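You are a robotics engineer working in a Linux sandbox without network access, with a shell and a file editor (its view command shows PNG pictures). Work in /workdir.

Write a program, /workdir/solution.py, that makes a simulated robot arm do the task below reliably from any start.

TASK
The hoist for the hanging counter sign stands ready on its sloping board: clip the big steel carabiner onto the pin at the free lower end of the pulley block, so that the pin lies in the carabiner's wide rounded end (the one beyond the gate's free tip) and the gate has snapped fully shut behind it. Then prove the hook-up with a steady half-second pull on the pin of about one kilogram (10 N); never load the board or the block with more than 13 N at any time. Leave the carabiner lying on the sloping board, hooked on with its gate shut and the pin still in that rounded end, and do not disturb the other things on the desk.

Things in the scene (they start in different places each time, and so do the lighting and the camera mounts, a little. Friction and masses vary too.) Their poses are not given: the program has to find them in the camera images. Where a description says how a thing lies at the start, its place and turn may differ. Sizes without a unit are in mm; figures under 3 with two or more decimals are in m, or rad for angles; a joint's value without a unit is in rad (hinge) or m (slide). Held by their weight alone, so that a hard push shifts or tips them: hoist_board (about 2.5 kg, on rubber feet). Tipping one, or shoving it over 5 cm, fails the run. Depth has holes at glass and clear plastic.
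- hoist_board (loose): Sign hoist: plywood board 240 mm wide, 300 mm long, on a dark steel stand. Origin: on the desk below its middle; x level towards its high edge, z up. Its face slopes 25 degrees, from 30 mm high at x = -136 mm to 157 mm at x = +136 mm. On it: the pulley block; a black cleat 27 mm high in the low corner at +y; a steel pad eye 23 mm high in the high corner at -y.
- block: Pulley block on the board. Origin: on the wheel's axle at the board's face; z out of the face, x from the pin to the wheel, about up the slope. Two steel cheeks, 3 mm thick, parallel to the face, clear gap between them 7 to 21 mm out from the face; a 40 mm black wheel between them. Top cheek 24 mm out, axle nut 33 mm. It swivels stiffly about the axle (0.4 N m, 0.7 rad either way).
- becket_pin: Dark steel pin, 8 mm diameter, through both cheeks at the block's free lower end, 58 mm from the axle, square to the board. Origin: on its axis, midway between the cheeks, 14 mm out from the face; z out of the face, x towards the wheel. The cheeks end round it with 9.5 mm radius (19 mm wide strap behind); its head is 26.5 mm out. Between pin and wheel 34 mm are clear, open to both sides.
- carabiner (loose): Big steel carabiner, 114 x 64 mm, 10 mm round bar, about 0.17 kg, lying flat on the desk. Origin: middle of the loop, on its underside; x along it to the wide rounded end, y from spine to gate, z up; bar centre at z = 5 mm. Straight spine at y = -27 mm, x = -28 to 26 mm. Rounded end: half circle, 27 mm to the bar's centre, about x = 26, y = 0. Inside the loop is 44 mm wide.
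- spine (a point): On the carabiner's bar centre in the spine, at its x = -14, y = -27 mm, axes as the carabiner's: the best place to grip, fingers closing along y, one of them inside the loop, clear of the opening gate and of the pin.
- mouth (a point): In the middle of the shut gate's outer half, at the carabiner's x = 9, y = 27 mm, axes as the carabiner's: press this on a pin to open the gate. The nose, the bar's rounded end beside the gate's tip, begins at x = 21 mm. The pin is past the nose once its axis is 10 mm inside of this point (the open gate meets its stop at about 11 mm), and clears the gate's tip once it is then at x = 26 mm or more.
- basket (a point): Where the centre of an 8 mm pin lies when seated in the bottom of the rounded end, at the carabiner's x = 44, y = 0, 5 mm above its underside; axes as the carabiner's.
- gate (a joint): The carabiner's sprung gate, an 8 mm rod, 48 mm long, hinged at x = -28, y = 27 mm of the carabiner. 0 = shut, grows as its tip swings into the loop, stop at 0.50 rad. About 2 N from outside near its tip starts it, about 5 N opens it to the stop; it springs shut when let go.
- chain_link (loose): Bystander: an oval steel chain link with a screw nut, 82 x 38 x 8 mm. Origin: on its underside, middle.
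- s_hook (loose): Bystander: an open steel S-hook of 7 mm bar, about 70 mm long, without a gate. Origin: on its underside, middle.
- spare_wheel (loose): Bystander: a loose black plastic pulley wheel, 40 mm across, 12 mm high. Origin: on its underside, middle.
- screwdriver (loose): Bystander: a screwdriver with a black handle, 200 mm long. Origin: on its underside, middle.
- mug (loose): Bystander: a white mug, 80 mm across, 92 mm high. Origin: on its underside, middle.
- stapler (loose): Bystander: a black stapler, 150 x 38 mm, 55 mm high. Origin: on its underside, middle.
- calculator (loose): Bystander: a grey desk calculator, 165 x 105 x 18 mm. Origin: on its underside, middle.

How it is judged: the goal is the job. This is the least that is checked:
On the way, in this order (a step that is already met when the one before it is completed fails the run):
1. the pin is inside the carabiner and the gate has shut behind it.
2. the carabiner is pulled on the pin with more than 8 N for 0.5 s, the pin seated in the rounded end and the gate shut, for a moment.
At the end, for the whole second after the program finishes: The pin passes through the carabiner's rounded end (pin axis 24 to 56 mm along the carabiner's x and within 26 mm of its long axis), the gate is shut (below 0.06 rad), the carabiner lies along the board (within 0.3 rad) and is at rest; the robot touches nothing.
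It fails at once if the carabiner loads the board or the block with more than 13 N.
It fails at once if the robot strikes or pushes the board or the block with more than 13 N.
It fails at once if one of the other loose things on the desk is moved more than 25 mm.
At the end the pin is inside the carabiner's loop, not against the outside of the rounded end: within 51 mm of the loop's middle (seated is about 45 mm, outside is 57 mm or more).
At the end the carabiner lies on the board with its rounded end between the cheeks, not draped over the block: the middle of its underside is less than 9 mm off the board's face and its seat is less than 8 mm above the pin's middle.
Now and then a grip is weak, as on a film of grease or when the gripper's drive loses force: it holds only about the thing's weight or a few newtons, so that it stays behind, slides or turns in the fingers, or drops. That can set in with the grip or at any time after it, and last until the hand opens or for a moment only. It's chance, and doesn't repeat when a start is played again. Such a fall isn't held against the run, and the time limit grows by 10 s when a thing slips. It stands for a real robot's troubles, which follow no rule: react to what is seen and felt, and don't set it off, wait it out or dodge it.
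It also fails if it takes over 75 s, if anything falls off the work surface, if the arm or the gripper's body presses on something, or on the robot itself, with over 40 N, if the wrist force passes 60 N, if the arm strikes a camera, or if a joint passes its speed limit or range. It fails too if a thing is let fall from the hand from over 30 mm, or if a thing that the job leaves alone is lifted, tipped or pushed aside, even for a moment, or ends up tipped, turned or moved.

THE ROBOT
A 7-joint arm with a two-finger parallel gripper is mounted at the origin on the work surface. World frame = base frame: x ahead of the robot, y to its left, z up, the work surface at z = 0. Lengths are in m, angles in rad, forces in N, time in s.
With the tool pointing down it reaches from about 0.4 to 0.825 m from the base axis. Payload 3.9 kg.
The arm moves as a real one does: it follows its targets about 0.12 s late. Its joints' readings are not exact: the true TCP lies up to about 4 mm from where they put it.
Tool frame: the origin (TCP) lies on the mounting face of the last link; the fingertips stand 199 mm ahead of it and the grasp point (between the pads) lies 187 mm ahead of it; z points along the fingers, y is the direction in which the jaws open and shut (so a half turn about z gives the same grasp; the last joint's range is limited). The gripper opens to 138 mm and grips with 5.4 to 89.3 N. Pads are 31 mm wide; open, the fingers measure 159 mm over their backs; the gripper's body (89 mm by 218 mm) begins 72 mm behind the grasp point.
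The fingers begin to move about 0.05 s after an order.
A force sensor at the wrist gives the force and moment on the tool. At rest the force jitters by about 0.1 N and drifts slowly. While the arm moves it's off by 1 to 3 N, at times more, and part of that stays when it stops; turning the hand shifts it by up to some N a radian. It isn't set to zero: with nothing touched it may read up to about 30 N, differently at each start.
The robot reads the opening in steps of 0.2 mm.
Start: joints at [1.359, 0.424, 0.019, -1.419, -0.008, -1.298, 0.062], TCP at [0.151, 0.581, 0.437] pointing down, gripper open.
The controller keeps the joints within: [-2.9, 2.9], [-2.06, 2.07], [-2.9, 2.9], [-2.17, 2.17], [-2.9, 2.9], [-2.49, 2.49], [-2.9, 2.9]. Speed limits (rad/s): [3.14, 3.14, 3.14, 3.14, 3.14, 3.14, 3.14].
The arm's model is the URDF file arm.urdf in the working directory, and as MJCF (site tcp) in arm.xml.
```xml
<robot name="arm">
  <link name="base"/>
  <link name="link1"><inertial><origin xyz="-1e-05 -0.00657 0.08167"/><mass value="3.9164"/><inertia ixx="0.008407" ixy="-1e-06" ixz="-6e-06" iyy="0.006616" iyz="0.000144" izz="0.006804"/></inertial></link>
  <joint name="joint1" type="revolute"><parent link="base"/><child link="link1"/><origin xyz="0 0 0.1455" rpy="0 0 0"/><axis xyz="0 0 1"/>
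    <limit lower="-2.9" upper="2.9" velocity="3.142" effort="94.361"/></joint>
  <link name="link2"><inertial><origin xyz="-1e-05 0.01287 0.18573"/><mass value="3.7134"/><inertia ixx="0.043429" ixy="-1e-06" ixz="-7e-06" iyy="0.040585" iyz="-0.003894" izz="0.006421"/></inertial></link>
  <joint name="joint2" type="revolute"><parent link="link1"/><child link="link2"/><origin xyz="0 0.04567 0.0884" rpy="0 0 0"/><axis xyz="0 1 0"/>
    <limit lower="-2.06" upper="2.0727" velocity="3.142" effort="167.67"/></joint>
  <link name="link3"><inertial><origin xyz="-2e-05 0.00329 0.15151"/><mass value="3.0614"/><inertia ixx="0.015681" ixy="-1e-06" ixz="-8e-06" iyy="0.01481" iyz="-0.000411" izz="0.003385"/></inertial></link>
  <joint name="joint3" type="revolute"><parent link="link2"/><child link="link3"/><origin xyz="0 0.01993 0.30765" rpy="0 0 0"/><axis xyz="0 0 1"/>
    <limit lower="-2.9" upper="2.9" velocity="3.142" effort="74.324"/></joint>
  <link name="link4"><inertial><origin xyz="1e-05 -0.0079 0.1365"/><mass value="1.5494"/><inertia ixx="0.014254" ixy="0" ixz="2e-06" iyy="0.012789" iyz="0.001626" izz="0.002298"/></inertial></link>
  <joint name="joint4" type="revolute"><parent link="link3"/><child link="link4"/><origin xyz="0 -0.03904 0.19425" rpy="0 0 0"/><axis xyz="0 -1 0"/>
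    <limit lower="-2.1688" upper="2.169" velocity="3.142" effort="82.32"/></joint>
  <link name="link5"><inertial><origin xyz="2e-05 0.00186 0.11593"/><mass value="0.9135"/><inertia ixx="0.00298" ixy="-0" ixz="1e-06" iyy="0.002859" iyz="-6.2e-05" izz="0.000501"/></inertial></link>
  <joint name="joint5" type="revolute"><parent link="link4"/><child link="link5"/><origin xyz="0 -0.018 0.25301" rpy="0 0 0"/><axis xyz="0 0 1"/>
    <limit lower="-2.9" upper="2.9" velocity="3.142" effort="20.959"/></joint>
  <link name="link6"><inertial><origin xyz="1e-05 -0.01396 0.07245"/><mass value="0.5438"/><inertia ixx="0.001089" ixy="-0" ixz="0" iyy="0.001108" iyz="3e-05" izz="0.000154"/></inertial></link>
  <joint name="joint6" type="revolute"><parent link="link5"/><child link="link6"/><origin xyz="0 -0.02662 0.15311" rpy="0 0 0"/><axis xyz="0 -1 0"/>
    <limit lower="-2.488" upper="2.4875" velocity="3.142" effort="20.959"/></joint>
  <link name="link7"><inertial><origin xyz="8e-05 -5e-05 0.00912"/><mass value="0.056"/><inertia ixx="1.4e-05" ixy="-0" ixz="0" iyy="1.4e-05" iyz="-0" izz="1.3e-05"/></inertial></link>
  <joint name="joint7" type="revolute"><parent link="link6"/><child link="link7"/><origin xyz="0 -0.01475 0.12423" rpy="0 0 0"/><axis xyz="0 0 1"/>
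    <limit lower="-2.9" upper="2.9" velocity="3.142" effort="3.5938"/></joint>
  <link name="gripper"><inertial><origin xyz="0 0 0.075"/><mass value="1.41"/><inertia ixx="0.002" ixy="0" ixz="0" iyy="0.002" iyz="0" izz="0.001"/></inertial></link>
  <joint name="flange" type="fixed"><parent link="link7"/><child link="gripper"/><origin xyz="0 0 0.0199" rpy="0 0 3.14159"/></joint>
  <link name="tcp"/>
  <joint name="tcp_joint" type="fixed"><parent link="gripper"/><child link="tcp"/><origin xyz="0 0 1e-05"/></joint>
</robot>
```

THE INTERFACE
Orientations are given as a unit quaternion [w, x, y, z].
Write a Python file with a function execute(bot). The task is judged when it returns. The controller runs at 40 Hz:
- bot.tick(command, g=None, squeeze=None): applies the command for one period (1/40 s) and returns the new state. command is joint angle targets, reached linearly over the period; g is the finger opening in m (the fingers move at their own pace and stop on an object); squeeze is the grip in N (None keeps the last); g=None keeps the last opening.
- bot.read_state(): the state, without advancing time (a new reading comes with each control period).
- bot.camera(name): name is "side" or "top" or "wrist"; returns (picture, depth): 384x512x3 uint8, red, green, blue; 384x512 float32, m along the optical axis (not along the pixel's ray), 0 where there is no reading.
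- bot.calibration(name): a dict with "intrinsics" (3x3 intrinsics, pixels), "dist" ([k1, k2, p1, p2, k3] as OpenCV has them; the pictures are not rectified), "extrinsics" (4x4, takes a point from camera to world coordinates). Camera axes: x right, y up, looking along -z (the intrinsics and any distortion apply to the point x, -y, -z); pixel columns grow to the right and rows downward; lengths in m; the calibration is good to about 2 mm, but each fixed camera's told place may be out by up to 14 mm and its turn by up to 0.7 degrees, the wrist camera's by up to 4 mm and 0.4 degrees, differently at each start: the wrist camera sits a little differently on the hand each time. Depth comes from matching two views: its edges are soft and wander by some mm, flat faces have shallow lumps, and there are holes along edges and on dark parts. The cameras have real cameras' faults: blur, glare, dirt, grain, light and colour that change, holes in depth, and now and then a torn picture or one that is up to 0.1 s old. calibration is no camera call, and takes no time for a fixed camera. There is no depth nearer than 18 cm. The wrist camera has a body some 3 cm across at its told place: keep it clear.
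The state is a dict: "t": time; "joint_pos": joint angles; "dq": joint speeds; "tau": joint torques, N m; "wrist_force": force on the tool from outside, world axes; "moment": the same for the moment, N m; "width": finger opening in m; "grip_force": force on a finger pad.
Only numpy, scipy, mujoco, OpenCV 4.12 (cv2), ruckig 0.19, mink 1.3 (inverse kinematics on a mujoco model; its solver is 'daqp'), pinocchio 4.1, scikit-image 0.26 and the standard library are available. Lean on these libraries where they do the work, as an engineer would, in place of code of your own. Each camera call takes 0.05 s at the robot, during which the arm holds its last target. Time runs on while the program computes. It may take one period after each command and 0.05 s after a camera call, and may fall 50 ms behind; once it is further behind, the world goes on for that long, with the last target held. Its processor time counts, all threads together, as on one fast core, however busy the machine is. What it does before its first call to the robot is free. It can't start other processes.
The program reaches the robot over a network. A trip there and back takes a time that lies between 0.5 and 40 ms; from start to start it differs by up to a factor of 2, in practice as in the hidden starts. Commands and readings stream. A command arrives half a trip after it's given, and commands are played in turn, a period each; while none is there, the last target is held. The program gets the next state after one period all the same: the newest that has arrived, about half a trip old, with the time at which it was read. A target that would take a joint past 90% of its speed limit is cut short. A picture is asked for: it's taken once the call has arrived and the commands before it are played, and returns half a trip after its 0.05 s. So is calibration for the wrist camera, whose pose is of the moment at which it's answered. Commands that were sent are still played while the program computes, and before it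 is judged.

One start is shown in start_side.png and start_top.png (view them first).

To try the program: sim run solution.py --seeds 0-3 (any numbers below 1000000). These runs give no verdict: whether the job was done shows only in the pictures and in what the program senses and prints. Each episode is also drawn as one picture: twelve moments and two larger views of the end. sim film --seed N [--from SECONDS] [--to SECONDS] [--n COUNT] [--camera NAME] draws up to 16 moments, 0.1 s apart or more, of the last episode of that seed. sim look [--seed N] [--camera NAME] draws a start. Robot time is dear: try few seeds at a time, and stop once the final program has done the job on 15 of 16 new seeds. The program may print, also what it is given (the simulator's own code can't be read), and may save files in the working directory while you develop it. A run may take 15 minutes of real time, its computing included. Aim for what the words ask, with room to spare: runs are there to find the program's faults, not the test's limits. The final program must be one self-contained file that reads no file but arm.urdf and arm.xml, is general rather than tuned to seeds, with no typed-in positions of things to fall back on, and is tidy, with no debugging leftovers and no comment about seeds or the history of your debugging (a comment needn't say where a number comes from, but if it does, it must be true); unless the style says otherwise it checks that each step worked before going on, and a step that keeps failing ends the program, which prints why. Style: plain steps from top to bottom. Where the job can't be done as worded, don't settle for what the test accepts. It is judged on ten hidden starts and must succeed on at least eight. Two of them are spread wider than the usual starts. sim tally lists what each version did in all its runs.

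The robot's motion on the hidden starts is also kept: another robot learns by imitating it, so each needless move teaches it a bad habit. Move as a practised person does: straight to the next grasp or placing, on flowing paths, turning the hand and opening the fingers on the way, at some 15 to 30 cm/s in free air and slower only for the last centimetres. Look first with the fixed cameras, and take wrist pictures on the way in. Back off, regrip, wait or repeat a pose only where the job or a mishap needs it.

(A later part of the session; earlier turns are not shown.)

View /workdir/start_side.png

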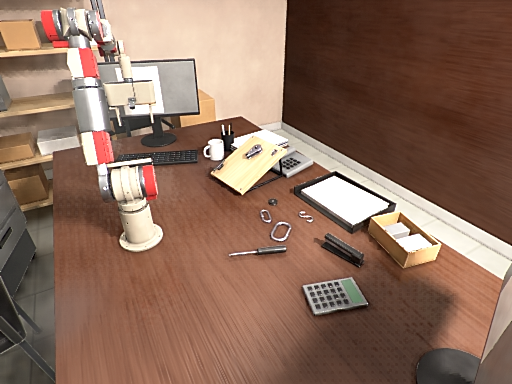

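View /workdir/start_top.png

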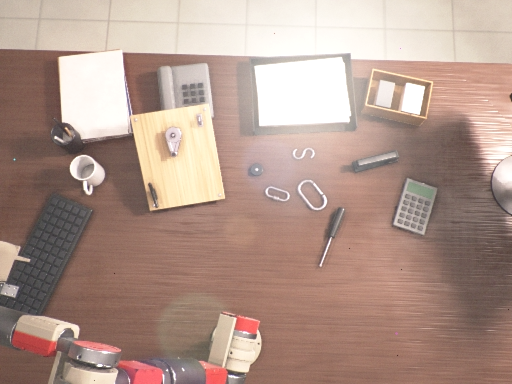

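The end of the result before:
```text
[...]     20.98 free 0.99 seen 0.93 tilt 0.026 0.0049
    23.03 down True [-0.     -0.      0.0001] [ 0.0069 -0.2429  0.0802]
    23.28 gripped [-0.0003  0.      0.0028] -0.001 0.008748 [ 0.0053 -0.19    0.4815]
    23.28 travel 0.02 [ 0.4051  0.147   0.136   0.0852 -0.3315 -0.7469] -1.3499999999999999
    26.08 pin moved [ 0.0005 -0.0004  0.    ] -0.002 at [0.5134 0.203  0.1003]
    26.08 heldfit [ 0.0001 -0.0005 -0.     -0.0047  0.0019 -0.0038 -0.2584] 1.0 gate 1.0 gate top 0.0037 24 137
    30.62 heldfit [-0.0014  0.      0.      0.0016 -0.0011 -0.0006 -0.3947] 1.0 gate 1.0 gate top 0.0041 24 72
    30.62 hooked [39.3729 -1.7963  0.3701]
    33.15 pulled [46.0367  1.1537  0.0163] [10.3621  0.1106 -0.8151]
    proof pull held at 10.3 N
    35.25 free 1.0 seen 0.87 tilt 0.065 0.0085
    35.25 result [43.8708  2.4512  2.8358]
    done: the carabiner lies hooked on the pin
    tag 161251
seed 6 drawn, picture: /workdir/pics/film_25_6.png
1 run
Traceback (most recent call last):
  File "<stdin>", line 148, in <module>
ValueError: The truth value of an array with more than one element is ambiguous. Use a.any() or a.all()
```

```bash
cd /workdir; python -c "
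import pickle
L=pickle.load(open('d/log_159444.pkl','rb'))
print([(round(s['t'],2),round(s['width']*1e3,1),round(s['grip_force']),round(float(h[2])*1e3)) for s,q,h in L['ticks'] if 23.3<s['t']<24.3][::2])"
cat p[0-4]_*.py dbg.py > run.py; for s in 19-20 23 31; do sim run run.py --seeds $s | grep -v -e tips -e ways -e free -e drawn; done
```

```text
[(23.31, 18.8, 0, -2), (23.36, 9.1, 70, -2), (23.41, 8.9, 70, -2), (23.46, 8.9, 70, -2), (23.51, 8.9, 70, -2), (23.56, 9.2, 35, -1), (23.61, 9.4, 25, 0), (23.66, 9.4, 24, 2), (23.71, 9.4, 24, 6), (23.76, 9.4, 24, 12), (23.81, 9.4, 24, 19), (23.86, 9.4, 24, 26), (23.91, 9.4, 24, 35), (23.96, 9.4, 24, 44), (24.01, 9.4, 24, 52), (24.06, 5.0, 0, 60), (24.11, 1.8, 0, 65), (24.16, 0.6, 0, 69), (24.21, 0.5, 0, 72), (24.26, 0.5, 0, 73)]
seed 19: ran (22.37 s, 0.47 s of it while the program computed)
  peaks (forces smoothed over 0.04 s; joint_speed as a share of its limit): {'wrist_N': 9.85, 'joint_speed': 0.43}
  printed:
    0.00 plan lean 0.0 True swing -0.75 clear 0.15
    0.00 travel 0.0 [ 0.5053 -0.1497  0.0655  0.      0.     -3.4016] -0.75
    5.09 plan lean 0.0 True swing -0.75 clear 0.15
    5.09 plan lean 0.0 True swing -0.75 clear 0.15
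    7.03 down False [-0.      0.0003  0.0004] [0.3078 0.2415 2.3277]
    7.30 gripped [ 0.0002 -0.0005  0.005 ] 0.004 0.008910000000000001 [0.3755 0.3166 4.2089]
    7.30 travel 0.0 [ 0.4788  0.1426  0.1413  0.0131 -0.4318 -0.3802] -0.75
    10.50 pin moved [ 0.0009 -0.0004 -0.    ] -0.044 at [0.5611 0.2274 0.0978]
    10.50 heldfit [-0.0014  0.0004 -0.     -0.0109 -0.0002 -0.0028 -0.1552] 1.0 gate 1.0 gate top 0.0033 32 137
    15.07 heldfit [-0.0001 -0.0007  0.0001  0.0099  0.0076 -0.0027 -0.2418] 1.0 gate 1.0 gate top 0.0046 32 81
    15.07 hooked [39.0324 -1.3495  1.9356]
    19.03 pulled [45.5074  1.6764 -0.7743] [ 9.7418  0.8973 -2.3691]
    proof pull held at 9.7 N
    20.93 result [43.5218  6.3748  2.7305]
    done: the carabiner lies hooked on the pin
    tag 165223
seed 20: ran (19.97 s, 0.49 s of it while the program computed)
  peaks (forces smoothed over 0.04 s; joint_speed as a share of its limit): {'wrist_N': 9.73, 'joint_speed': 0.34}
  printed:
    0.00 plan lean 0.14 True swing -0.3 clear 0.013
    0.00 travel 0.06 [ 0.4501  0.0333  0.0688  0.0983 -0.0997 -2.3629] -0.3
    4.43 plan lean 0.14 True swing -0.3 clear 0.013
    4.43 plan lean 0.14 True swing -0.3 clear 0.013
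    6.44 down False [ 0.0001  0.     -0.0008] [-0.3199 -0.2516  3.3045]
    6.72 gripped [0.0009 0.0025 0.0036] -0.008 0.008910000000000001 [-2.7852  2.0329  6.4239]
    6.72 travel 0.02 [ 0.4034  0.1871  0.1339  0.0374 -0.3401 -0.9007] -1.05
    8.97 pin moved [-0.0011 -0.0051  0.0016] 0.054 at [0.5156 0.2218 0.0997]
    8.97 heldfit [-0.001   0.0003 -0.0001 -0.0084  0.0017  0.0044 -0.1374] 1.0 gate 1.0 gate top 0.0034 22 137
    13.53 heldfit [-0.0009 -0.0004 -0.      0.002  -0.0022  0.0025 -0.2868] 1.0 gate 1.0 gate top 0.0041 24 72
    13.53 hooked [39.9393 -1.87   -0.0337]
    16.55 pulled [46.1161 -0.5275 -0.3504] [10.1157  0.5551 -1.1201]
    proof pull held at 9.9 N
    18.55 result [44.2759  0.4738  2.8456]
    done: the carabiner lies hooked on the pin
    tag 160250
2 run
seed 23: ran (20.25 s, 0.45 s of it while the program computed)
  peaks (forces smoothed over 0.04 s; joint_speed as a share of its limit): {'wrist_N': 9.71, 'joint_speed': 0.5}
  printed:
    0.00 plan lean 0.0 True swing -0.15 clear 0.014
    0.00 travel 0.0 [ 0.47    0.0002  0.0655  0.      0.     -2.7427] -0.15
    4.42 plan lean 0.0 True swing -0.15 clear 0.014
    4.42 plan lean 0.0 True swing -0.15 clear 0.014
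    6.53 down False [-0.0001 -0.0001 -0.0016] [-0.6329  0.2221  2.8622]
    6.81 gripped [0.0002 0.0002 0.005 ] -0.0 0.008910000000000001 [-0.1068 -0.077   3.9512]
    6.81 travel 0.0 [ 0.4561  0.1242  0.134   0.0606 -0.4306 -0.6225] -1.05
    9.51 pin moved [-0.0067 -0.0031  0.0008] 0.035 at [0.547  0.1943 0.0985]
    9.51 heldfit [-0.0009 -0.0006 -0.     -0.0059  0.0084  0.002  -0.2552] 1.0 gate 1.0 gate top 0.0037 21 137
    14.11 heldfit [-0.0005 -0.0002  0.      0.0093 -0.0046 -0.0029 -0.4193] 1.0 gate 1.0 gate top 0.0045 20 80
    14.11 hooked [39.0187 -1.3847  1.1324]
    16.75 pulled [44.453   2.5324 -1.1071] [10.1178  0.2602 -0.9677]
    proof pull held at 10.1 N
    18.82 result [43.1016  6.6662  2.5668]
    done: the carabiner lies hooked on the pin
    tag 149255
1 run
seed 31: ran (22.06 s, 0.48 s of it while the program computed)
  peaks (forces smoothed over 0.04 s; joint_speed as a share of its limit): {'wrist_N': 9.89, 'joint_speed': 0.42}
  printed:
    0.00 plan lean 0.07 True swing -0.3 clear 0.237
    0.00 travel 0.0 [ 0.4937 -0.3612  0.0672 -0.0232 -0.066  -3.4798] -0.3
    5.52 plan lean 0.07 True swing -0.15 clear 0.237
    5.52 plan lean 0.07 True swing -0.15 clear 0.237
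    7.54 down False [ 0.0006  0.0004 -0.0016] [-0.1545  0.2806  3.7832]
    7.82 gripped [-0.0002 -0.0008  0.0043] -0.0 0.008910000000000001 [-0.3581  0.3406 10.6391]
    7.82 travel 0.0 [ 0.4504  0.015   0.1515  0.0207 -0.3713 -0.1748] -1.2
    11.39 pin moved [-0.0047 -0.0061  0.0009] 0.037 at [0.5132 0.1022 0.0989]
    11.39 heldfit [-0.0011 -0.0012 -0.     -0.0097  0.002   0.001  -0.2423] 1.0 gate 1.0 gate top 0.0035 27 137
    15.98 heldfit [ 0.0001 -0.0003  0.      0.0036  0.0028  0.0001 -0.3083] 1.0 gate 1.0 gate top 0.0043 27 80
    15.98 hooked [39.0154 -1.6248  1.0355]
    18.52 pulled [43.9824  0.4661  0.2838] [10.1487  0.8877 -0.9971]
    proof pull held at 10.1 N
    20.62 result [44.2075  1.2949  2.2697]
    done: the carabiner lies hooked on the pin
    tag 143023
1 run
```

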